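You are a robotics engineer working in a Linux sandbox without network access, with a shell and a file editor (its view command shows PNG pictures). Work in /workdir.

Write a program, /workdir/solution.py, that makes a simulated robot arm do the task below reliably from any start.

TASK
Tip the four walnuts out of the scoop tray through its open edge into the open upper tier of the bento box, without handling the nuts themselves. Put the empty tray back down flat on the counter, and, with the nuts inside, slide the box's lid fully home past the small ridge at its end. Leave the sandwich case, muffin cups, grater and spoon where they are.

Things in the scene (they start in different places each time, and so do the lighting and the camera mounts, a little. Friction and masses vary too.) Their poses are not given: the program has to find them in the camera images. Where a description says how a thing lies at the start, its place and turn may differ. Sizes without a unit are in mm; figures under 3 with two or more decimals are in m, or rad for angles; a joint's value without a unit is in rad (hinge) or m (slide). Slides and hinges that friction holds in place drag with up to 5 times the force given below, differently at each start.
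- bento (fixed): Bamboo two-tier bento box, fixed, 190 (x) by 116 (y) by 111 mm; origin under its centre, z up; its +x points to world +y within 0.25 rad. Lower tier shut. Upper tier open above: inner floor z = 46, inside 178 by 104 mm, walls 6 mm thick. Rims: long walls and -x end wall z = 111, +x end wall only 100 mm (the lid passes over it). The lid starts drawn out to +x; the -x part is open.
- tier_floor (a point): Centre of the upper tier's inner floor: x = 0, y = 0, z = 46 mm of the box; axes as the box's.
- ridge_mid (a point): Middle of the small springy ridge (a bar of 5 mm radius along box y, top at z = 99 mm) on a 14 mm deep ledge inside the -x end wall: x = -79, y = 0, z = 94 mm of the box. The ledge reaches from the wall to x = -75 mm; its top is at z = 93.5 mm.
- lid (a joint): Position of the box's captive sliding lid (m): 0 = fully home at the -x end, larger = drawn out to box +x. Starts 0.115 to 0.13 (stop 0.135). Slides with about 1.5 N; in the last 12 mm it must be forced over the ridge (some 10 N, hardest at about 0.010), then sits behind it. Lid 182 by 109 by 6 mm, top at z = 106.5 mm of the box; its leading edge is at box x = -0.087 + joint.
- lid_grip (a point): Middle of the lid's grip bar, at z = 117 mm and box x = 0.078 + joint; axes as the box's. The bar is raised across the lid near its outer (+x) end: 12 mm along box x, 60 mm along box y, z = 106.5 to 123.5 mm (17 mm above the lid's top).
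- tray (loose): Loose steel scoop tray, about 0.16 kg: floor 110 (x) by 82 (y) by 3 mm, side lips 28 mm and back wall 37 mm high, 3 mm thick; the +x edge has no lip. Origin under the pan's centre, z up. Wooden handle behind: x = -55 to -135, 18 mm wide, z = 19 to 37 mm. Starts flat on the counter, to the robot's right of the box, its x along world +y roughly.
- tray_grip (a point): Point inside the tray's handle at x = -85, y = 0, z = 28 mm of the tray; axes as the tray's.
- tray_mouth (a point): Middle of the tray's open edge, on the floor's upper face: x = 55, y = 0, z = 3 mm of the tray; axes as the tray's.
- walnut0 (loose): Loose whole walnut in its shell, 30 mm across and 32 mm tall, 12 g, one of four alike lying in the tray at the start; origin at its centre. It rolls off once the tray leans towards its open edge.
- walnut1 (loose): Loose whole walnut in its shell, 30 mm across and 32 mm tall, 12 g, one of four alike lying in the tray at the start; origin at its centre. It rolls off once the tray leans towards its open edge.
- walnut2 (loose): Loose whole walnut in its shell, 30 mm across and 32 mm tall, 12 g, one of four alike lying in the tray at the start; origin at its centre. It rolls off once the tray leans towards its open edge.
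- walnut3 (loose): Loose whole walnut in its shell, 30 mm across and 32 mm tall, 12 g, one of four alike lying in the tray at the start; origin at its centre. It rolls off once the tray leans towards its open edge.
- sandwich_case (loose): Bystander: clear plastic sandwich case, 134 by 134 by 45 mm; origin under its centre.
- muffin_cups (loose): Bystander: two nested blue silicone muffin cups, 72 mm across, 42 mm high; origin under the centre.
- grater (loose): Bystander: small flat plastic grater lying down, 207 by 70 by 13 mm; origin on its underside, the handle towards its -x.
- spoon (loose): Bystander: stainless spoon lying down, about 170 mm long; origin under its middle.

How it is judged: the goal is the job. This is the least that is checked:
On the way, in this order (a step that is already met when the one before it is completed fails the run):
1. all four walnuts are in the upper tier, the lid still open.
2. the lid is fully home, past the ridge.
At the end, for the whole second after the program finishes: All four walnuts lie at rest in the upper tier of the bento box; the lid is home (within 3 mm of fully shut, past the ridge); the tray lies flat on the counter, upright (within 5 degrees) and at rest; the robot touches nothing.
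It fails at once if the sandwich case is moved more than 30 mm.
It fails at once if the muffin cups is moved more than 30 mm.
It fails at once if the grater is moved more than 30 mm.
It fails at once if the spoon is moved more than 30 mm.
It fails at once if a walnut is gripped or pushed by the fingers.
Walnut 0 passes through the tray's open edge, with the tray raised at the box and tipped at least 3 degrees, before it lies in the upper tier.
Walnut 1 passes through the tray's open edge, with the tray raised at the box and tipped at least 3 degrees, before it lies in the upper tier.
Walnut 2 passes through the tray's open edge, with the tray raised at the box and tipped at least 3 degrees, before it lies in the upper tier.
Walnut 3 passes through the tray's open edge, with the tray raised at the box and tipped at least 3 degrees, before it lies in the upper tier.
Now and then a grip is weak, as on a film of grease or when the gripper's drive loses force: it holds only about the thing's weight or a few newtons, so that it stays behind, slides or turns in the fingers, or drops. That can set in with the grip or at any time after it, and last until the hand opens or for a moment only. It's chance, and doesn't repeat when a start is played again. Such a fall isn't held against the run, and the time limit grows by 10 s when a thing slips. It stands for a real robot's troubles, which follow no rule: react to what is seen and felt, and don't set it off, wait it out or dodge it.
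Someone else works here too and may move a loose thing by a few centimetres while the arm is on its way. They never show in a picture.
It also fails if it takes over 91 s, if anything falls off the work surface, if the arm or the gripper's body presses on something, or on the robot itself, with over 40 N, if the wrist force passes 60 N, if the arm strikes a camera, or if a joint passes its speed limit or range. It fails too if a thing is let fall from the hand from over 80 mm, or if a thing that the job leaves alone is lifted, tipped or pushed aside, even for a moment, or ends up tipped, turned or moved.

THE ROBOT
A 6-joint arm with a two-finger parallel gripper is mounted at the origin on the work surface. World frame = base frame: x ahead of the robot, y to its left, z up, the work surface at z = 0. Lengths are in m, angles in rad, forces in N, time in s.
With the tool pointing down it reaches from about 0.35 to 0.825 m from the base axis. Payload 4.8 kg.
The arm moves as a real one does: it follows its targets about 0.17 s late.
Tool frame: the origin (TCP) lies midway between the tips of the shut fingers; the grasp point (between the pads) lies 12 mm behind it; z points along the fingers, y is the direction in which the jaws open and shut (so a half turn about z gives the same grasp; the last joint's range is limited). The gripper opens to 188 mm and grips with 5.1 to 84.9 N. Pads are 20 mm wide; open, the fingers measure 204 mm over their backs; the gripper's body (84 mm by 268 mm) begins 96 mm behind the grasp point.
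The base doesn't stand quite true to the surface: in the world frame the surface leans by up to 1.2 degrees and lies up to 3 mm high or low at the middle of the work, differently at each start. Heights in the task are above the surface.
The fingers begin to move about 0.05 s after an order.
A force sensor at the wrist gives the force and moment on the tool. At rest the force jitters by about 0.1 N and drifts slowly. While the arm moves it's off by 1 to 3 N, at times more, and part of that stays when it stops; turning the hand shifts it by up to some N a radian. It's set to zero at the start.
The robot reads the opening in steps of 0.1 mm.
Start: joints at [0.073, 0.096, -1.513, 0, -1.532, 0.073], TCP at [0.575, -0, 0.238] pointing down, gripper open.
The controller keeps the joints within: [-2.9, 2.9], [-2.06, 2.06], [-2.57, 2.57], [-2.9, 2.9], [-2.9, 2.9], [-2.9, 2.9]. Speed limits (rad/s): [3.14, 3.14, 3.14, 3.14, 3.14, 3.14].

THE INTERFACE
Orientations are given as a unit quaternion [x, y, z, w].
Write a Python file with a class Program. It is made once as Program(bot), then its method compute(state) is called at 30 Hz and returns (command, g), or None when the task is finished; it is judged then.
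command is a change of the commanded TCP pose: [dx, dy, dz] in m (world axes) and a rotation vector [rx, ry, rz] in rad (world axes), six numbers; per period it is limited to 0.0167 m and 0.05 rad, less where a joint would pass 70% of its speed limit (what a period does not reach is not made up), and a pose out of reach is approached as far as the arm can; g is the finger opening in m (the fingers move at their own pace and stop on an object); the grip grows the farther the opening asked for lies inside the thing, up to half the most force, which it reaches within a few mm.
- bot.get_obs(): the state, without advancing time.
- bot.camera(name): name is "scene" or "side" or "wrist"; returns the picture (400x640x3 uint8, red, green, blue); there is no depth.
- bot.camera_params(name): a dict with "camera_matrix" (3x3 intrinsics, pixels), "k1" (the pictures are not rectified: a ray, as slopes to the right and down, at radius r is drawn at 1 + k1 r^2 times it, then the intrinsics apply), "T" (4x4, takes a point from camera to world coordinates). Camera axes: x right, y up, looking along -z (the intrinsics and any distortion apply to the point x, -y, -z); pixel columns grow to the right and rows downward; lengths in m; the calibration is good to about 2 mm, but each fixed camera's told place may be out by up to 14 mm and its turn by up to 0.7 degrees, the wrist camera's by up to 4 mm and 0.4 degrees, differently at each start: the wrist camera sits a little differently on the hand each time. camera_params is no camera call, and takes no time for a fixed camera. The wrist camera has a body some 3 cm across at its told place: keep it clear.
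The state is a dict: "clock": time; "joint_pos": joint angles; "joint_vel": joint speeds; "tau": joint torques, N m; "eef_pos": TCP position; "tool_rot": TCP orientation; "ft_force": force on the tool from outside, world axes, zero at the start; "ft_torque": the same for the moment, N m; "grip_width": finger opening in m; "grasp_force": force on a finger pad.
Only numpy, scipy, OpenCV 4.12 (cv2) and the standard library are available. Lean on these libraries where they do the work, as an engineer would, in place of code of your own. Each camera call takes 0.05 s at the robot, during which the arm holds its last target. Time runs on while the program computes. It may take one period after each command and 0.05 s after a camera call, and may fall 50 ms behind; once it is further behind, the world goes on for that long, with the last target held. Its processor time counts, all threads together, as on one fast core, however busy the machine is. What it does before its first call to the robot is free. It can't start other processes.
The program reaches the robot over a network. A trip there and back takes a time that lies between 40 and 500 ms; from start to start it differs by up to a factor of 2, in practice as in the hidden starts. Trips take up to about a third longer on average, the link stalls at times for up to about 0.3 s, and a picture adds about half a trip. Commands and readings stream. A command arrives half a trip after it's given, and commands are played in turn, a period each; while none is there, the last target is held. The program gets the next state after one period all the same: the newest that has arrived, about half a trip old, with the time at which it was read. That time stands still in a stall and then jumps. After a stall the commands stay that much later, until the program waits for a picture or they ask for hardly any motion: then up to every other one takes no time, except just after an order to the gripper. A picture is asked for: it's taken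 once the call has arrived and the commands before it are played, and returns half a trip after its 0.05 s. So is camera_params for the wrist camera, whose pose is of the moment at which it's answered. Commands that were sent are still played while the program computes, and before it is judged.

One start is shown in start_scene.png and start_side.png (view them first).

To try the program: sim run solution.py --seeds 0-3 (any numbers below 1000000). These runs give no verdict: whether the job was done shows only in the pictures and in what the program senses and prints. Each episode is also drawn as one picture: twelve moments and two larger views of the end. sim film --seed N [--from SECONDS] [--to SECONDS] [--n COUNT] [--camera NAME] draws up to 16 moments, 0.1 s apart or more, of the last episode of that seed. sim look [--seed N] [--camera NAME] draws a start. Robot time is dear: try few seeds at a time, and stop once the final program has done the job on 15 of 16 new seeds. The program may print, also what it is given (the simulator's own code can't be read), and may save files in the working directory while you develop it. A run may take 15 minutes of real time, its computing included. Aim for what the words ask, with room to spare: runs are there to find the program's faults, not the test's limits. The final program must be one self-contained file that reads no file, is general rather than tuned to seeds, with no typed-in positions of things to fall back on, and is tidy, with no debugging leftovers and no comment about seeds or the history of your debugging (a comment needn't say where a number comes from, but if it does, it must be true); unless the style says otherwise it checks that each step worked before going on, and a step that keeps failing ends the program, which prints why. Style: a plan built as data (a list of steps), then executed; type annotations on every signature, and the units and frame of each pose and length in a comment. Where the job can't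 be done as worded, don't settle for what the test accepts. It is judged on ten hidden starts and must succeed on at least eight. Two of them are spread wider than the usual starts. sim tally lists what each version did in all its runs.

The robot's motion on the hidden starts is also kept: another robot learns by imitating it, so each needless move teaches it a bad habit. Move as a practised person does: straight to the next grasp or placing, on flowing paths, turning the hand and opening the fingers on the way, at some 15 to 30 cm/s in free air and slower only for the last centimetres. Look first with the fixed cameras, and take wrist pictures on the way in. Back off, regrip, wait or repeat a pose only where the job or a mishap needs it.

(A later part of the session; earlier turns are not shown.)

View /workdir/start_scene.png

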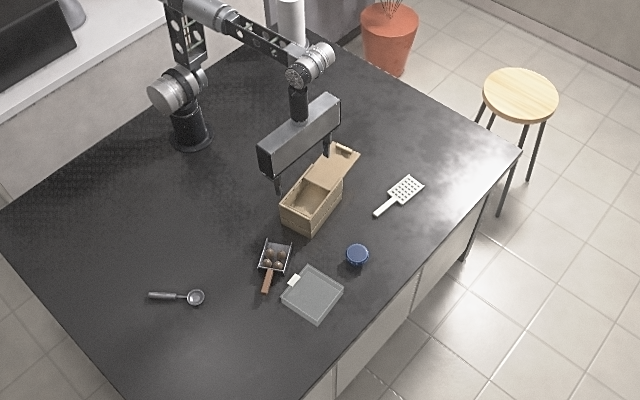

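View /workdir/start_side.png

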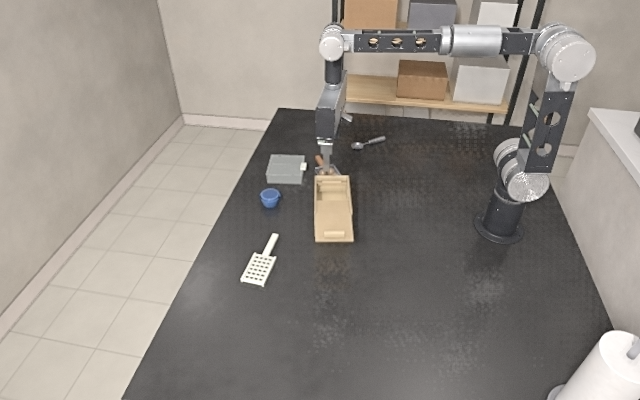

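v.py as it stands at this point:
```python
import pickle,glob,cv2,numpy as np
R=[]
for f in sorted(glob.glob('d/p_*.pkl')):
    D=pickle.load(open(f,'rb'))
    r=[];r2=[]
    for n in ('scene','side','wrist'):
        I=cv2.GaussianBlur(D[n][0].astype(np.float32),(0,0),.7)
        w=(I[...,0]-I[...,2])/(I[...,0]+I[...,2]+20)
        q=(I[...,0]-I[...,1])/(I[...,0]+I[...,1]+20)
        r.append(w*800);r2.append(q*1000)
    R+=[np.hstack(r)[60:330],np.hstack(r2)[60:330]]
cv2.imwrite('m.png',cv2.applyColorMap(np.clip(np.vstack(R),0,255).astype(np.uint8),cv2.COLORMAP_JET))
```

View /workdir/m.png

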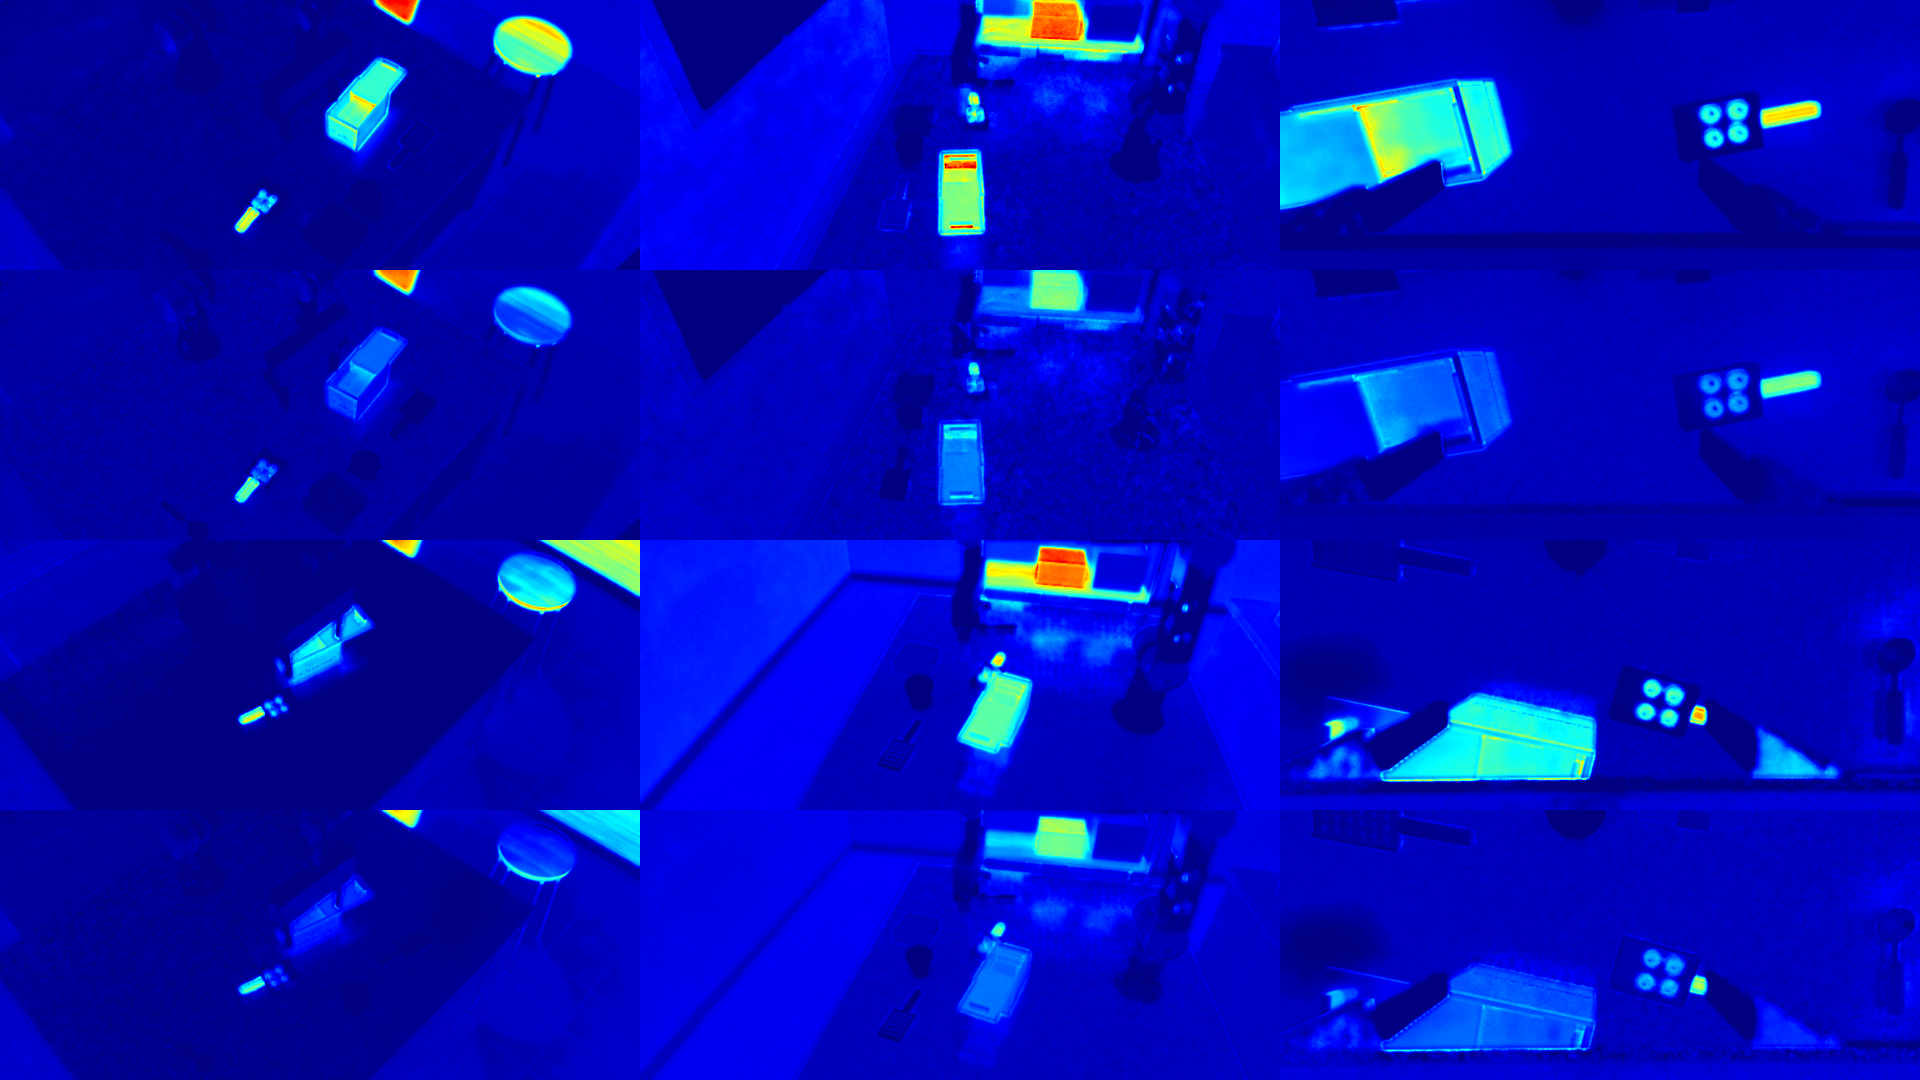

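```bash
cd /workdir; cat > core.py <<'E'
from __future__ import annotations
import itertools
from dataclasses import dataclass, field
from typing import Any, Callable, Generator, Sequence
import cv2
import numpy as np
from scipy.ndimage import convolve1d, gaussian_filter1d
from scipy.spatial.transform import Rotation, Slerp
Array = np.ndarray

def pose(xyz=(0,0,0), rotvec=(0,0,0)):
    T=np.eye(4); T[:3,:3]=Rotation.from_rotvec(rotvec).as_matrix(); T[:3,3]=xyz; return T
def apply(T,p): return np.asarray(p)@T[:3,:3].T+T[:3,3]
inv=np.linalg.inv
def blocks(*rows): return np.array(rows,float).reshape(-1,3,2).transpose(0,2,1)/1000
BOX=blocks((-95,95,-58,58,0,100),(-95,95,-58,-52,100,111),(-95,95,52,58,100,111),(-95,-89,-58,58,100,111))
LID=blocks((-87,95,-54.5,54.5,100.5,106.5),(72,84,-30,30,106.5,123.5))
HANDLE=blocks((-135,-55,-9,9,19,37))
PAN=blocks((-55,55,-41,41,0,3),(-55,55,-41,-38,0,28),(-55,55,38,41,0,28),(-55,-52,-41,41,0,37))

class View:
    def __init__(s,im,p):
        s.im=im; s.K=np.array(p['camera_matrix']); s.k1=p['k1']; s.T=np.array(p['T'])
        s.rgb=cv2.GaussianBlur(im.astype(np.float32),(0,0),.7)
        r,g,b=cv2.split(s.rgb)
        w=(r-b)/(r+b+20); q=(r-g)/(r+g+20)
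        s.warm=w-np.median(w[::4,::4]); s.red=q-np.median(q[::4,::4])
    def project(s,P):
        c=apply(inv(s.T),P); d=np.maximum(-c[...,2:],1e-3)
        xy=c[...,:2]*(1,-1)/d
        xy=xy*(1+s.k1*np.minimum((xy**2).sum(-1,keepdims=True),2))
        return xy@s.K[:2,:2].T+s.K[:2,2]
def sample(img,uv): return cv2.remap(img,uv.astype(np.float32),None,cv2.INTER_LINEAR)
CELL=.004
def search(v,layers,h,area,yaws,patches,half):
    xs=np.arange(area[0]-half,area[1]+half,CELL); ys=np.arange(area[2]-half,area[3]+half,CELL)
    G=np.stack(np.meshgrid(xs,ys,[h],indexing='ij'),-1)[:,:,0]
    top=sample(layers,v.project(G))
    n=int(half/CELL); a=np.arange(-n,n+1)*CELL
    L=np.stack(np.meshgrid(a,a,[0],indexing='ij'),-1)[:,:,0]
    best=(-9,None)
    for yaw in yaws:
        q=apply(pose(rotvec=(0,0,-yaw)),L); t=np.zeros(L.shape[:2]+(2,),np.float32)
        for x0,x1,y0,y1,ch,w in patches:
            m=(q[...,0]>x0)&(q[...,0]<x1)&(abs(q[...,1])>=y0)&(abs(q[...,1])<y1)
            t[m,ch]+=w/m.sum()
        _,sc,_,(j,i)=cv2.minMaxLoc(cv2.matchTemplate(top,t,cv2.TM_CCORR))
        if sc>best[0]: best=(sc,pose((xs[i+n],ys[j+n],0),(0,0,yaw)))
    return best
def layers(v): return np.dstack([np.clip((v.warm-.03)/.05,0,1),np.clip((v.red-.05)/.05,0,1)])
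def cbox(v): return search(v,layers(v),.107,(.35,.85,-.15,.35),np.pi/2+np.arange(-.36,.37,.06),[(-.095,.21,0,.055,0,1),(-.095,.21,.06,.085,0,-.3),(-.115,-.098,0,.055,0,-.15),(.228,.245,0,.055,0,-.15)],.26)
def ctray(v): return search(v,layers(v),.028,(.3,.85,-.45,.1),np.pi/2+np.arange(-1.2,1.21,.1),[(-.135,-.057,0,.01,1,1),(-.135,-.06,.016,.03,0,-.6),(-.16,-.142,0,.02,0,-.3),(-.05,.02,0,.035,0,.5),(-.05,.02,0,.012,1,-.3),(-.05,.05,.045,.06,0,-.3)],.17)
def wire(im,v,T,B,col,k):
    for lo,hi in B:
        C=np.array(list(itertools.product(*zip(lo,hi))))
        for i in range(8):
            for b in (1,2,4):
                if not i&b:
                    uv=(v.project(apply(T,np.linspace(C[i],C[i|b],6)))+.5)*k-.5
                    cv2.polylines(im,[np.round(uv*16).astype(np.int32)],False,col,1,cv2.LINE_AA,4)
E
cat > v.py <<'E'
from core import *
import pickle,glob,time
R=[]
for f in sorted(glob.glob('d/p_*.pkl')):
    D=pickle.load(open(f,'rb')); V={n:View(*D[n]) for n in ('scene','side','wrist')}
    t=time.process_time();sb,B=cbox(V['side']); st,T=ctray(V['scene']); print(sb,B[:3,3],st,T[:3,3],time.process_time()-t)
    r=[]
    for v in V.values():
        im=v.im.copy(); wire(im,v,B,BOX,(0,255,0),1); wire(im,v,B@pose((.122,0,0)),LID,(0,255,0),1);wire(im,v,T,np.vstack([PAN,HANDLE]),(0,255,255),1); r.append(im)
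    R.append(np.hstack(r))
cv2.imwrite('m.png',np.vstack(R)[...,::-1])
E
python3 v.py
```

View /workdir/m.png

```text
0.8757755756378174 [0.566 0.218 0.   ] 1.113916039466858 [ 0.574 -0.192  0.   ] 0.273049855
0.7734017968177795 [0.438 0.122 0.   ] 0.8758957982063293 [ 0.502 -0.076  0.   ] 0.29358196400000014
```

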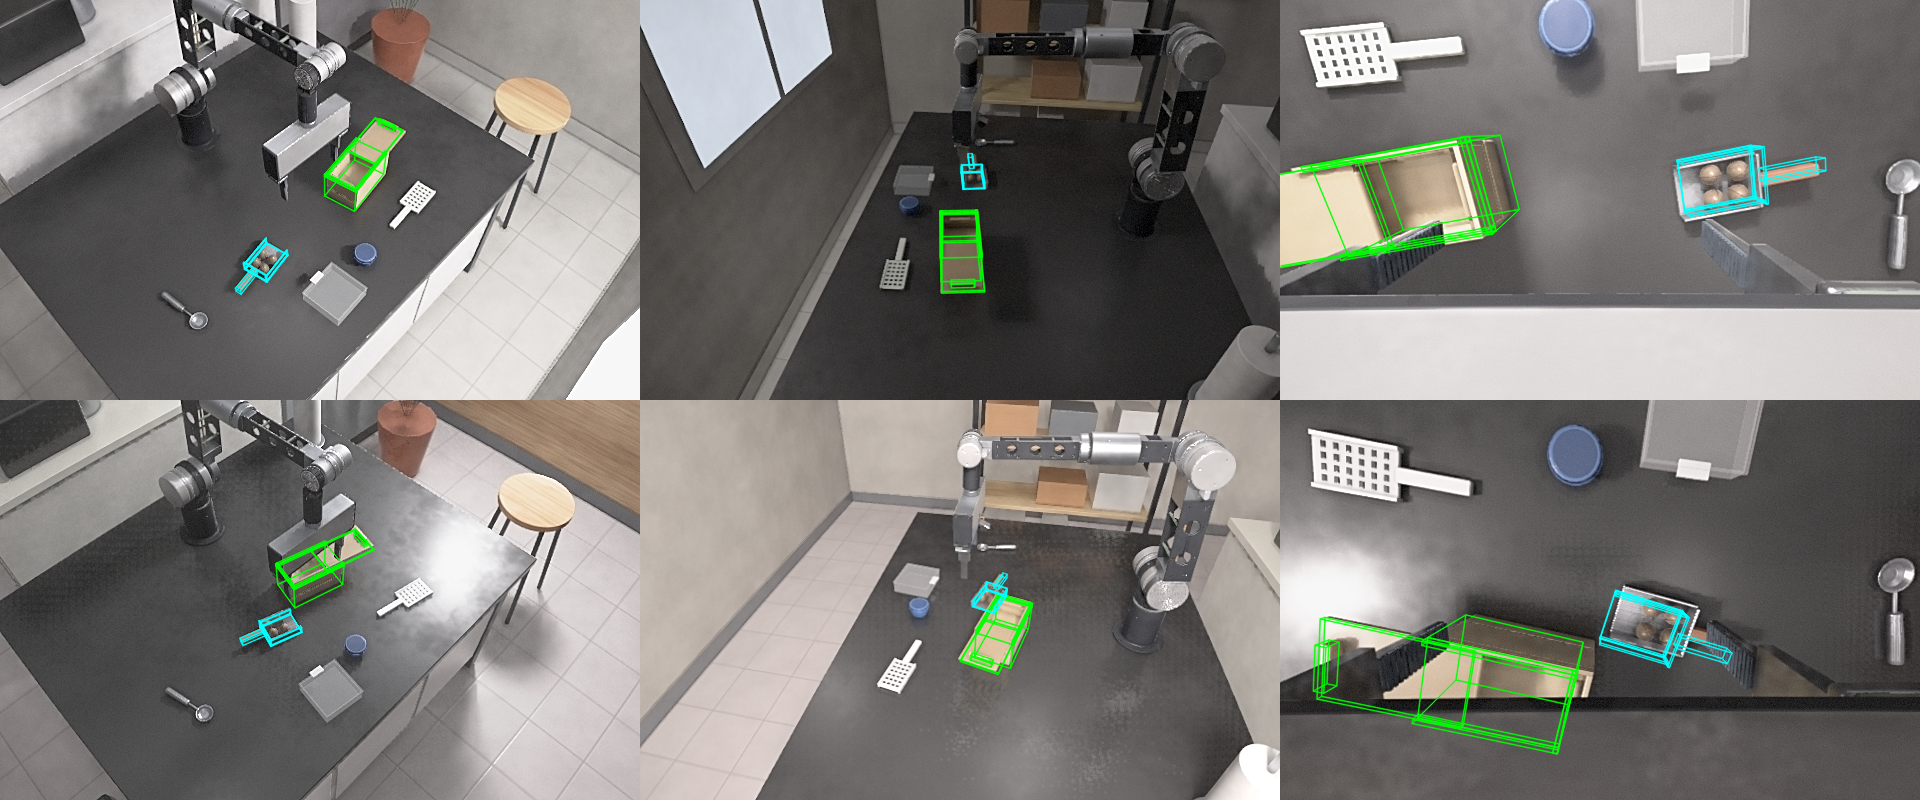

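```bash
cd /workdir; cat > exp_tail.py <<'E'
import pickle
DT=1/30
DOWN=pose(rotvec=(np.pi,0,0))
def tcp(st):
    T=np.eye(4);T[:3,:3]=Rotation.from_quat(st['tool_rot']).as_matrix();T[:3,3]=st['eef_pos'];return T
def traj(start,legs,blend=.4):
    Ts=[start]+[l[0] for l in legs]; t=[0]
    for a,(b,v,w) in zip(Ts,legs):
        t.append(t[-1]+max(DT,np.linalg.norm(b[:3,3]-a[:3,3])/v,Rotation.from_matrix(a[:3,:3].T@b[:3,:3]).magnitude()/w))
    Ts=np.array(Ts); n=int(blend/DT/2)
    tt=np.clip(np.arange(-n,t[-1]/DT+n+1)*DT,0,t[-1])
    p=np.column_stack([np.interp(tt,t,Ts[:,i,3]) for i in range(3)])
    R=Rotation.from_matrix(Ts[:,:3,:3]); r=(Slerp(t,R)(tt)*R[0].inv()).as_rotvec()
    k=np.hanning(2*n+3)[1:-1]; X=convolve1d(np.hstack([p,r]),k/k.sum(),axis=0,mode='nearest')
    return [pose(x[:3],(Rotation.from_rotvec(x[3:])*R[0]).as_rotvec()) for x in X[1:]]
class Program:
    def __init__(s,bot):
        s.bot=bot; s.gen=s.run(); s.log=[]; s.pics=[]; s.tag=''
    def compute(s,st):
        s.st=st; c=next(s.gen,None)
        s.log.append((s.tag,st,s.cmd.copy(),s.g))
        if c is None: pickle.dump((s.log,s.pics),open('/workdir/d/e_%d.pkl'%int(s.bot.camera_params('scene')['T'][0,3]*1e4),'wb'))
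        return c
    def look(s,n):
        im=s.bot.camera(n); st=s.bot.get_obs(); p=s.bot.camera_params(n); s.pics.append((s.tag,n,im,p,st,s.bot.get_obs())); return View(im,p)
    def move(s,*legs):
        for T in traj(s.cmd,legs):
            d=np.r_[T[:3,3]-s.cmd[:3,3],Rotation.from_matrix(T[:3,:3]@s.cmd[:3,:3].T).as_rotvec()]; s.cmd=T
            yield d,s.g
    def wait(s,t):
        for _ in range(int(t/DT)): yield np.zeros(6),s.g
    def run(s):
        s.cmd=tcp(s.st); s.g=.188
        _,T=ctray(s.look('scene')); _,B=cbox(s.look('side')); s.look('wrist')
        G=pose((-.08,0,.016))@DOWN
        s.g=.055; s.tag='hover'
        yield from s.move((pose((0,0,.07))@T@G,.25,1.2)); yield from s.wait(.25)
        _,T=ctray(s.look('wrist')); s.tag='down'
        yield from s.move((pose((0,0,.035))@T@G,.15,1),(T@G,.08,1)); yield from s.wait(.25); s.look('wrist')
        s.g=0.; s.tag='close'; yield from s.wait(1.2); s.look('wrist'); s.tag='lift'
        tilt=lambda a: pose((-.055,0,0))@pose(rotvec=(0,a,0))@pose((.055,0,0))
        yield from s.move((pose((0,0,.01))@T@tilt(-.14)@G,.05,.3),(pose((0,0,.15))@T@tilt(-.14)@G,.2,.3),(B@pose((-.11,0,.15))@tilt(-.14)@G,.2,.8)); yield from s.wait(.25)
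        s.look('wrist'); s.look('scene'); s.look('side'); s.tag='pour'
        M=lambda z,a: B@pose((-.05,0,z),(0,a,0))@pose((-.055,0,-.003))@G
        yield from s.move((M(.135,0),.1,.4),(M(.128,.5),.1,.35)); yield from s.wait(.5); s.look('wrist'); s.look('scene'); s.look('side'); s.tag='back'
        yield from s.move((pose((0,0,.14))@T@G,.25,.8),(pose((0,0,.02))@T@G,.2,.8),(pose((0,0,-.002))@T@G,.03,.8)); yield from s.wait(.6)
        s.g=.055; s.tag='open'; yield from s.wait(.6); s.tag='tolid'
        yield from s.move((pose((0,0,.17))@T@G,.25,1),(B@pose((-.02,0,.19))@DOWN,.25,1)); yield from s.wait(.25); s.look('wrist'); s.g=.02
        yield from s.move((B@pose((.13,0,.19))@DOWN,.25,1)); yield from s.wait(.25); s.look('wrist')
        yield from s.move((B@pose((.24,0,.16))@DOWN,.25,1)); yield from s.wait(.25); s.look('wrist')
E
cat core.py exp_tail.py > exp.py; sim run exp.py --seeds 1; ls d pics | tail -30
cat > v.py <<'E'
from exp import *
import glob
np.set_printoptions(precision=4,suppress=True,linewidth=200)
log,pics=pickle.load(open(glob.glob('d/e_*')[0],'rb'))
W=[]
for tag,n,im,p,s1,s2 in pics:
    if n=='wrist':
        H=inv(tcp(s2))@p['T']; print(tag,H[:3,3],Rotation.from_matrix(H[:3,:3]).as_rotvec(),s2['eef_pos']-s1['eef_pos'],s1['grip_width'])
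        if tag: W.append(im)
W+= [W[0]*0]*(9-len(W))
cv2.imwrite('m.png',np.vstack([np.hstack(W[k:k+2]) for k in (0,2,4,6)])[...,::-1])
for tag,st,c,g in log[::6]:
    print('%-6s %.2f'%(tag,st['clock']),c[:3,3],np.round(1000*(st['eef_pos']-c[:3,3]),1),np.round(st['ft_force'],1),np.round(tcp(st)[:3,:3].T@st['ft_torque'],2),'%.4f %.1f'%(st['grip_width'],st['grasp_force']))
E
python3 v.py
```

View /workdir/m.png

```text
seed 1: ran (25.97 s, 0.29 s of it while the program computed)
  peaks (forces smoothed over 0.04 s; joint_speed as a share of its limit): {'wrist_N': 10.29, 'joint_speed': 0.48}
seed 1 drawn, picture: /workdir/pics/film_3_1.png
1 run
d:
e_12914.pkl
p_1799215363162.pkl
p_1799215363394.pkl

pics:
film_3_1.png
look_1.png
look_10.png
look_11.png
look_12.png
look_13.png
look_14.png
look_15.png
look_16.png
look_17.png
look_2.png
look_3.png
look_4.png
look_5.png
look_6.png
look_7.png
look_8.png
look_9.png
 [ 0.0704  0.0201 -0.2026] [2.1054 2.1046 0.234 ] [-0.  0. -0.] 0.188136
hover [ 0.0704  0.0201 -0.2026] [2.1053 2.1046 0.2339] [ 0.0001  0.     -0.0001] 0.055015999999999995
down [ 0.0704  0.0201 -0.2026] [2.1054 2.1045 0.2339] [-0.      0.     -0.0001] 0.055015999999999995
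close [ 0.0704  0.0201 -0.2026] [2.1054 2.1046 0.2339] [ 0.  0. -0.] 0.017783999999999998
lift [ 0.0704  0.0201 -0.2026] [2.1054 2.1046 0.234 ] [ 0.0001 -0.0002  0.    ] 0.017783999999999998
pour [ 0.0704  0.0201 -0.2026] [2.1054 2.1045 0.2339] [0. 0. 0.] 0.017783999999999998
tolid [ 0.0704  0.0201 -0.2026] [2.1053 2.1046 0.2339] [ 0.0001  0.0001 -0.0001] 0.055015999999999995
tolid [ 0.0704  0.0201 -0.2026] [2.1054 2.1046 0.234 ] [0.     0.0001 0.    ] 0.019968
tolid [ 0.0704  0.0201 -0.2026] [2.1054 2.1046 0.2341] [-0.0006 -0.0006 -0.0001] 0.019968
hover  0.00 [0.5742 0.0015 0.2353] [-0.  0.  0.] [0. 0. 0.] [ 0.01 -0.01 -0.  ] 0.1881 0.0
hover  1.02 [ 0.5748 -0.0082  0.23  ] [-0.5  9.8  5.5] [-0.1  0.  -0.1] [-0.  0. -0.] 0.1829 0.0
hover  1.23 [ 0.5767 -0.0414  0.2117] [-2.2 42.3 23.7] [-0.5  1.4  0.5] [ 0.07 -0.02  0.01] 0.1381 0.0
hover  1.43 [ 0.5788 -0.0783  0.1915] [-1.2 56.  36.1] [ 2.3  1.4 -0.1] [ 0.03 -0.   -0.01] 0.0898 0.0
hover  1.62 [ 0.5809 -0.1151  0.1713] [-1.1 58.7 37.9] [-0.5  1.6 -1. ] [ 0.03 -0.01 -0.01] 0.0563 0.0
hover  1.83 [ 0.5831 -0.152   0.151 ] [-0.6 57.  37.4] [0.4 1.1 2.1] [ 0.02 -0.01 -0.01] 0.0550 0.0
hover  2.03 [ 0.5852 -0.1888  0.1308] [-0.3 56.5 37.4] [0.3 1.3 0.2] [ 0.01  0.01 -0.01] 0.0550 0.0
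hover  2.23 [ 0.5873 -0.2257  0.1106] [-2.9 56.6 34.2] [ 2.2  1.2 -1.2] [ 0.02 -0.02  0.01] 0.0550 0.0
hover  2.43 [ 0.5893 -0.2593  0.0921] [-2.8 53.7 32.1] [-0.5 -0.6 -0. ] [0.02 0.   0.  ] 0.0550 0.0
hover  2.63 [ 0.5899 -0.2703  0.0861] [-1.4 28.5 18.3] [0.8 1.1 0.5] [-0.01  0.   -0.01] 0.0550 0.0
hover  2.83 [ 0.5899 -0.2704  0.086 ] [-2.  3.  6.] [ 0.9  2.3 -0.3] [-0.09  0.15  0.01] 0.0550 0.0
down   3.42 [ 0.5897 -0.2704  0.0854] [ 0.4 -1.8  3.8] [0.2 1.2 0.1] [ 0.02  0.01 -0.01] 0.0550 0.0
down   3.62 [ 0.5864 -0.2704  0.0708] [ 4.  -1.9 18.3] [ 0.2  1.1 -0.2] [0.03 0.02 0.01] 0.0550 0.0
down   3.83 [ 0.5823 -0.2704  0.0469] [10.5 -2.9 38.1] [0.8 0.9 0.7] [-0.01 -0.02 -0.02] 0.0550 0.0
down   4.03 [ 0.5819 -0.2704  0.0302] [ 3.3 -1.2 31.2] [-1.5  1.5 -0.8] [ 0.07  0.04 -0.01] 0.0550 0.0
down   4.23 [ 0.5819 -0.2704  0.0179] [ 1.2 -1.4 22.8] [ 0.4  0.5 -0.6] [0.03 0.   0.  ] 0.0550 0.0
down   4.43 [ 0.5819 -0.2704  0.016 ] [ 0.7 -1.5 10. ] [ 0.   0.6 -0.2] [0.03 0.01 0.01] 0.0550 0.0
down   4.62 [ 0.5819 -0.2704  0.016 ] [ 0.8 -1.6  4.1] [ 0.4  0.8 -0.1] [ 0.03  0.02 -0.01] 0.0550 0.0
close  5.12 [ 0.5819 -0.2704  0.016 ] [ 0.8 -1.6  3.2] [0.1 0.9 0.3] [0.02 0.02 0.01] 0.0550 0.0
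close  5.33 [ 0.5819 -0.2704  0.016 ] [ 0.8 -1.6  3.1] [0.  0.9 0.3] [0.02 0.03 0.  ] 0.0209 0.0
close  5.53 [ 0.5819 -0.2704  0.016 ] [ 0.8 -1.6  3.2] [0.  0.8 2. ] [0.21 0.05 0.  ] 0.0178 42.4
close  5.72 [ 0.5819 -0.2704  0.016 ] [ 0.8 -1.6  3.3] [-0.2  0.9  1.9] [0.21 0.07 0.01] 0.0178 42.4
close  5.92 [ 0.5819 -0.2704  0.016 ] [ 0.8 -1.6  3.2] [-0.2  0.8  1.8] [ 0.21  0.06 -0.  ] 0.0178 42.4
close  6.12 [ 0.5819 -0.2704  0.016 ] [ 0.8 -1.6  3.2] [-0.1  0.9  1.8] [ 0.22  0.05 -0.  ] 0.0178 42.4
lift   6.62 [ 0.5819 -0.2705  0.0163] [ 0.8 -1.6  3. ] [-0.3  0.8  1.9] [ 0.22  0.05 -0.01] 0.0178 42.4
lift   6.83 [ 0.582  -0.2711  0.0183] [ 0.7 -1.   0.7] [0.4 0.9 5.5] [0.2  0.09 0.01] 0.0178 42.4
lift   7.02 [ 0.5822 -0.2719  0.0218] [ 0.6 -0.5 -3.4] [0.7 0.3 3.1] [ 0.13 -0.16 -0.01] 0.0178 42.4
lift   7.22 [ 0.5823 -0.2723  0.0432] [ -0.1  -0.5 -23.2] [-0.2  0.3 -3.4] [ 0.03 -0.32  0.01] 0.0178 42.3
lift   7.42 [ 0.5823 -0.2724  0.0824] [  0.2  -1.8 -49.2] [-0.3  0.6 -3.2] [ 0.05 -0.41  0.01] 0.0178 42.3
lift   7.62 [ 0.5823 -0.2724  0.1224] [ -0.5  -1.4 -61.6] [-0.9  0.5 -3.2] [ 0.03 -0.45 -0.  ] 0.0178 42.3
lift   7.83 [ 0.5827 -0.2655  0.1555] [ -0.1  -8.4 -55.2] [-1.   2.2 -0.9] [ 0.02 -0.43  0.  ] 0.0178 42.3
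lift   8.02 [ 0.5847 -0.2324  0.1624] [ -2.1 -41.1 -25.5] [-0.3  0.8 -1. ] [ 0.03 -0.54  0.01] 0.0178 42.3
lift   8.22 [ 0.5871 -0.1925  0.1624] [ -1.1 -61.2   0.7] [ 0.3  0.  -0.8] [ 0.   -0.52  0.  ] 0.0178 42.3
lift   8.42 [ 0.5895 -0.1526  0.1624] [ -2.7 -62.2   3.6] [ 0.5  0.8 -1.2] [ 0.04 -0.43  0.  ] 0.0178 42.3
lift   8.62 [ 0.5919 -0.1126  0.1624] [ -2.7 -61.8   3.5] [ 0.4  1.8 -3.5] [ 0.04 -0.42 -0.  ] 0.0178 42.3
lift   8.82 [ 0.5943 -0.0727  0.1624] [ -2.6 -60.1   3.6] [ 0.5 -0.4 -2.6] [ 0.04 -0.42 -0.01] 0.0178 42.3
lift   9.03 [ 0.5967 -0.0328  0.1624] [ -2.7 -60.1   3.6] [-0.2 -0.2 -3. ] [ 0.04 -0.43  0.  ] 0.0178 42.3
lift   9.22 [0.599  0.0065 0.1624] [ -2.8 -59.4   3.7] [ 1.3  0.9 -2. ] [ 0.04 -0.41  0.  ] 0.0178 42.3
lift   9.42 [0.6003 0.0279 0.1624] [ -1.9 -42.7   3.7] [-0.3  1.5 -2.9] [ 0.02 -0.41 -0.01] 0.0178 42.3
lift   9.62 [0.6004 0.0291 0.1624] [-0.2 -6.6  3.6] [-0.6  5.9 -1.9] [-0.07  0.14 -0.02] 0.0178 42.3
pour   9.82 [0.6004 0.0291 0.1623] [ 0.5 -0.2  3.3] [-0.   0.6 -2. ] [ 0.04 -0.45 -0.02] 0.0178 42.3
pour   10.71 [0.6002 0.0302 0.1602] [ 1.  -1.9  5.5] [ 0.1  0.7 -2.3] [ 0.05 -0.43 -0.  ] 0.0178 42.3
pour   10.90 [0.5995 0.0337 0.153 ] [ 1.6 -8.2 10.8] [ 0.4  1.1 -2.2] [ 0.02 -0.4  -0.  ] 0.0178 42.3
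pour   11.10 [0.5989 0.0373 0.1519] [  2.  -12.7   7.4] [-0.  -1.1 -1.7] [ 0.04 -0.54 -0.02] 0.0178 42.3
pour   11.31 [0.5983 0.0404 0.1591] [ 0.9 -4.9 -5. ] [-0.1  2.3 -2.5] [ 0.03 -0.12 -0.01] 0.0178 42.3
pour   11.51 [0.5977 0.0436 0.167 ] [-1.  -4.9 -8.9] [ 0.6  0.3 -3.2] [ 0.01 -0.03  0.01] 0.0178 42.3
pour   11.71 [0.5972 0.0467 0.1748] [-0.4 -4.8 -9.3] [-0.   0.1 -2.8] [ 0.04  0.1  -0.  ] 0.0178 42.3
pour   11.90 [0.5966 0.0498 0.1827] [-0.5 -4.9 -9.7] [ 0.   1.3 -1.6] [0.02 0.23 0.01] 0.0178 42.3
pour   12.10 [0.596  0.053  0.1906] [ 0.1 -4.7 -8.9] [ 0.9  1.4 -3.6] [0.05 0.34 0.  ] 0.0178 42.3
pour   12.30 [0.5955 0.0561 0.1984] [ 2.2 -3.8 -6.5] [ 0.9  0.8 -1.3] [-0.    0.44  0.  ] 0.0178 42.3
pour   12.50 [0.5951 0.0582 0.2036] [ 1.1 -2.9 -4.8] [-0.7  1.4 -1.1] [0.07 0.64 0.  ] 0.0178 42.4
pour   12.71 [0.595  0.0584 0.2041] [-0.7 -1.5 -0.5] [-0.5  0.9 -1.7] [0.06 0.75 0.  ] 0.0178 42.4
pour   12.90 [0.595  0.0584 0.2041] [ 0.2 -1.3  2.3] [ 0.7  1.3 -2.1] [ 0.04  0.75 -0.  ] 0.0178 42.5
pour   13.10 [0.595  0.0584 0.2041] [ 0.6 -1.6  2.9] [ 0.2  1.  -2.1] [ 0.04  0.76 -0.  ] 0.0178 42.5
back   13.98 [0.5949 0.0558 0.2038] [0.9 0.9 3.5] [ 0.2  1.  -2. ] [ 0.03  0.76 -0.  ] 0.0178 42.5
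back   14.18 [0.5937 0.0251 0.1993] [ 2.1 31.7  8. ] [ 0.6  1.  -1.8] [0.02 0.77 0.01] 0.0178 42.5
back   14.39 [ 0.5918 -0.024   0.1921] [ 4.6 64.2 12.4] [-0.4  2.4 -1.3] [0.02 0.87 0.01] 0.0178 42.4
back   14.59 [ 0.5898 -0.0734  0.1848] [ 5.  69.7 13.9] [-0.2  1.7 -2.8] [0.02 0.62 0.  ] 0.0178 42.5
back   14.78 [ 0.5878 -0.1229  0.1776] [ 5.1 71.8 14.3] [ 1.   0.4 -2.4] [0.02 0.49 0.  ] 0.0178 42.5
back   14.98 [ 0.5858 -0.1723  0.1704] [ 2.  71.6 12. ] [ 0.6  0.2 -3.1] [-0.03  0.4   0.01] 0.0178 42.4
back   15.19 [ 0.5838 -0.2217  0.1631] [-1.  69.8 14.1] [-0.7  0.5 -3.4] [0.04 0.21 0.  ] 0.0178 42.5
back   15.38 [ 0.5822 -0.2623  0.15  ] [-0.1 63.6 20.6] [ 1.  -0.5 -1.5] [ 0.05  0.06 -0.  ] 0.0178 42.5
back   15.59 [ 0.5819 -0.2704  0.1154] [-2.  22.8 45.9] [-0.5  1.1 -1.5] [-0.02 -0.04 -0.01] 0.0178 42.4
back   15.78 [ 0.5819 -0.2704  0.0754] [-1.3 -1.3 62.8] [ 0.6  2.  -4. ] [-0.02  0.03  0.04] 0.0178 42.5
back   15.98 [ 0.5819 -0.2704  0.0415] [ 1.8 -3.6 60.4] [-0.   0.2 -1.8] [ 0.06 -0.11 -0.01] 0.0178 42.5
back   16.19 [ 0.5819 -0.2704  0.0299] [ 1.8 -3.3 32.4] [-0.5  0.8 -3. ] [ 0.04 -0.13 -0.  ] 0.0178 42.5
back   16.39 [ 0.5819 -0.2704  0.0239] [ 1.  -2.7 15.5] [ 0.4  1.1 -2.5] [ 0.05 -0.12  0.  ] 0.0178 42.4
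back   16.58 [ 0.5819 -0.2704  0.018 ] [ 0.9 -2.6 13.2] [-0.1  0.9 -2.1] [ 0.03 -0.12  0.  ] 0.0178 42.4
back   16.79 [ 0.5819 -0.2704  0.0143] [ 0.1 -2.1 10.8] [0.9 0.2 2.2] [-0.    0.27  0.05] 0.0178 42.5
back   16.98 [ 0.5819 -0.2704  0.014 ] [-0.3 -2.   6. ] [ 0.1 -0.2  3.7] [ 0.16  0.35 -0.01] 0.0178 42.5
back   17.19 [ 0.5819 -0.2704  0.014 ] [-0.1 -2.   5.3] [-1.   1.6  9.9] [ 0.72  0.71 -0.01] 0.0178 42.5
back   17.39 [ 0.5819 -0.2704  0.014 ] [-0.1 -2.1  5.3] [-1.1  1.6 10.3] [0.75 0.77 0.02] 0.0178 42.6
open   17.59 [ 0.5819 -0.2704  0.014 ] [-0.1 -2.1  5.3] [-1.1  1.7 10.3] [0.74 0.76 0.01] 0.0178 42.6
open   17.79 [ 0.5819 -0.2704  0.014 ] [ 1.1 -2.5  2.9] [ 0.6  0.9 -1. ] [-0.02 -0.02  0.01] 0.0292 0.0
open   17.98 [ 0.5819 -0.2704  0.014 ] [-0.5 -1.8  2.6] [-0.2  1.2  0.1] [0.04 0.03 0.01] 0.0542 0.0
tolid  18.19 [ 0.5819 -0.2704  0.0143] [-0.3 -1.5  2.3] [0.3 0.9 0.4] [0.01 0.01 0.01] 0.0550 0.0
tolid  18.38 [ 0.5819 -0.2704  0.0332] [ -0.2  -1.2 -16.6] [0.1 0.8 0.3] [0.02 0.02 0.  ] 0.0550 0.0
tolid  18.59 [ 0.5819 -0.2704  0.0807] [ -1.9  -0.3 -62.3] [-0.1  1.4 -3.2] [0.02 0.01 0.  ] 0.0550 0.0
tolid  18.79 [ 0.5819 -0.2704  0.1307] [ -1.   -0.7 -73.5] [-0.3  1.6  0.8] [-0.01 -0.02  0.01] 0.0550 0.0
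tolid  18.98 [ 0.5817 -0.2641  0.1744] [ -0.1  -7.1 -70.6] [-0.8  1.8  0. ] [0.02 0.01 0.  ] 0.0550 0.0
tolid  19.19 [ 0.5807 -0.2257  0.1863] [  1.3 -43.9 -32.3] [-0.5 -0.7  0.4] [ 0.03 -0.06 -0.01] 0.0550 0.0
tolid  19.39 [ 0.5794 -0.1758  0.1868] [  4.2 -71.3  -2.6] [ 0.9 -1.9  0.9] [ 0.04 -0.09 -0.  ] 0.0550 0.0
tolid  19.58 [ 0.5781 -0.1258  0.1872] [  5.4 -77.1   3.7] [ 0.  -0.  -0.2] [ 0.03 -0.   -0.  ] 0.0550 0.0
tolid  19.78 [ 0.5768 -0.0758  0.1877] [  2.9 -76.7   4.2] [ 1.7 -1.3  0.8] [0.01 0.01 0.01] 0.0550 0.0
tolid  19.98 [ 0.5755 -0.0258  0.1881] [  3.  -76.7   4.3] [-1.6  0.6  0. ] [0.02 0.01 0.  ] 0.0550 0.0
tolid  20.19 [0.5742 0.0241 0.1885] [  2.8 -74.6   4.4] [-0.4  1.8  1.2] [0.02 0.01 0.01] 0.0550 0.0
tolid  20.38 [0.5728 0.0741 0.1889] [  2.7 -76.7   4.4] [ 1.1 -0.1  0.4] [0.02 0.02 0.01] 0.0550 0.0
tolid  20.58 [0.5715 0.1241 0.1894] [  1.8 -76.8   4.2] [-0.3 -0.7 -0.1] [0.01 0.   0.01] 0.0550 0.0
tolid  20.79 [0.5702 0.1729 0.1898] [  0.4 -73.8   4.7] [-0.2  1.1  1. ] [0.03 0.   0.01] 0.0550 0.0
tolid  20.99 [0.5696 0.1973 0.19  ] [  0.3 -48.3   5. ] [ 0.2  1.  -0.5] [ 0.02  0.01 -0.01] 0.0550 0.0
tolid  21.18 [0.5696 0.1983 0.19  ] [-1.9 -8.5  5.1] [-0.2  2.8 -1. ] [0.01 0.17 0.01] 0.0550 0.0
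tolid  21.68 [0.5695 0.1987 0.19  ] [ 0.3 -1.3  3.2] [0.2 0.9 0.4] [ 0.02  0.01 -0.  ] 0.0550 0.0
tolid  21.88 [0.5661 0.2172 0.19  ] [  3.8 -20.1   3.1] [0.1 1.  0.3] [ 0.01  0.01 -0.01] 0.0436 0.0
tolid  22.08 [0.5576 0.2639 0.19  ] [ 13.1 -64.4   3.1] [ 0.8 -0.7 -0.2] [ 0.04 -0.11  0.01] 0.0206 0.0
tolid  22.28 [0.5488 0.3128 0.19  ] [ 15.9 -75.9   3.2] [0.4 1.3 0.9] [0.07 0.1  0.01] 0.0200 0.0
tolid  22.48 [0.5432 0.3434 0.19  ] [ 12.9 -59.4   3.2] [ 0.  -0.3  0.7] [ 0.02  0.02 -0.  ] 0.0200 0.0
tolid  22.68 [0.5427 0.3459 0.19  ] [  2.6 -15.    2.9] [-2.2  5.2  0.7] [0.23 0.57 0.01] 0.0200 0.0
tolid  22.89 [0.5427 0.3459 0.19  ] [ 1.5 -1.8  3. ] [0.7 1.2 0.1] [ 0.01  0.03 -0.01] 0.0200 0.0
tolid  23.39 [0.5412 0.354  0.1877] [  1.4 -10.6   5.4] [0.1 0.9 0.2] [ 0.02  0.02 -0.01] 0.0200 0.0
tolid  23.58 [0.5341 0.3934 0.1768] [  9.3 -47.5  15.6] [-0.5  0.4  0.6] [ 0.03 -0.03 -0.01] 0.0200 0.0
tolid  23.79 [0.526  0.4376 0.1646] [ 14.  -66.   20.3] [-0.5  0.9  0.5] [0.1  0.17 0.01] 0.0200 0.0
tolid  23.99 [0.5231 0.4539 0.1601] [  7.  -35.8  12.4] [1.7 3.3 0.2] [-0.    0.03 -0.01] 0.0200 0.0
tolid  24.19 [0.523  0.4541 0.16  ] [ 1.5 -3.1  4.4] [2.5 2.7 0.2] [-0.25  0.18  0.01] 0.0200 0.0
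```

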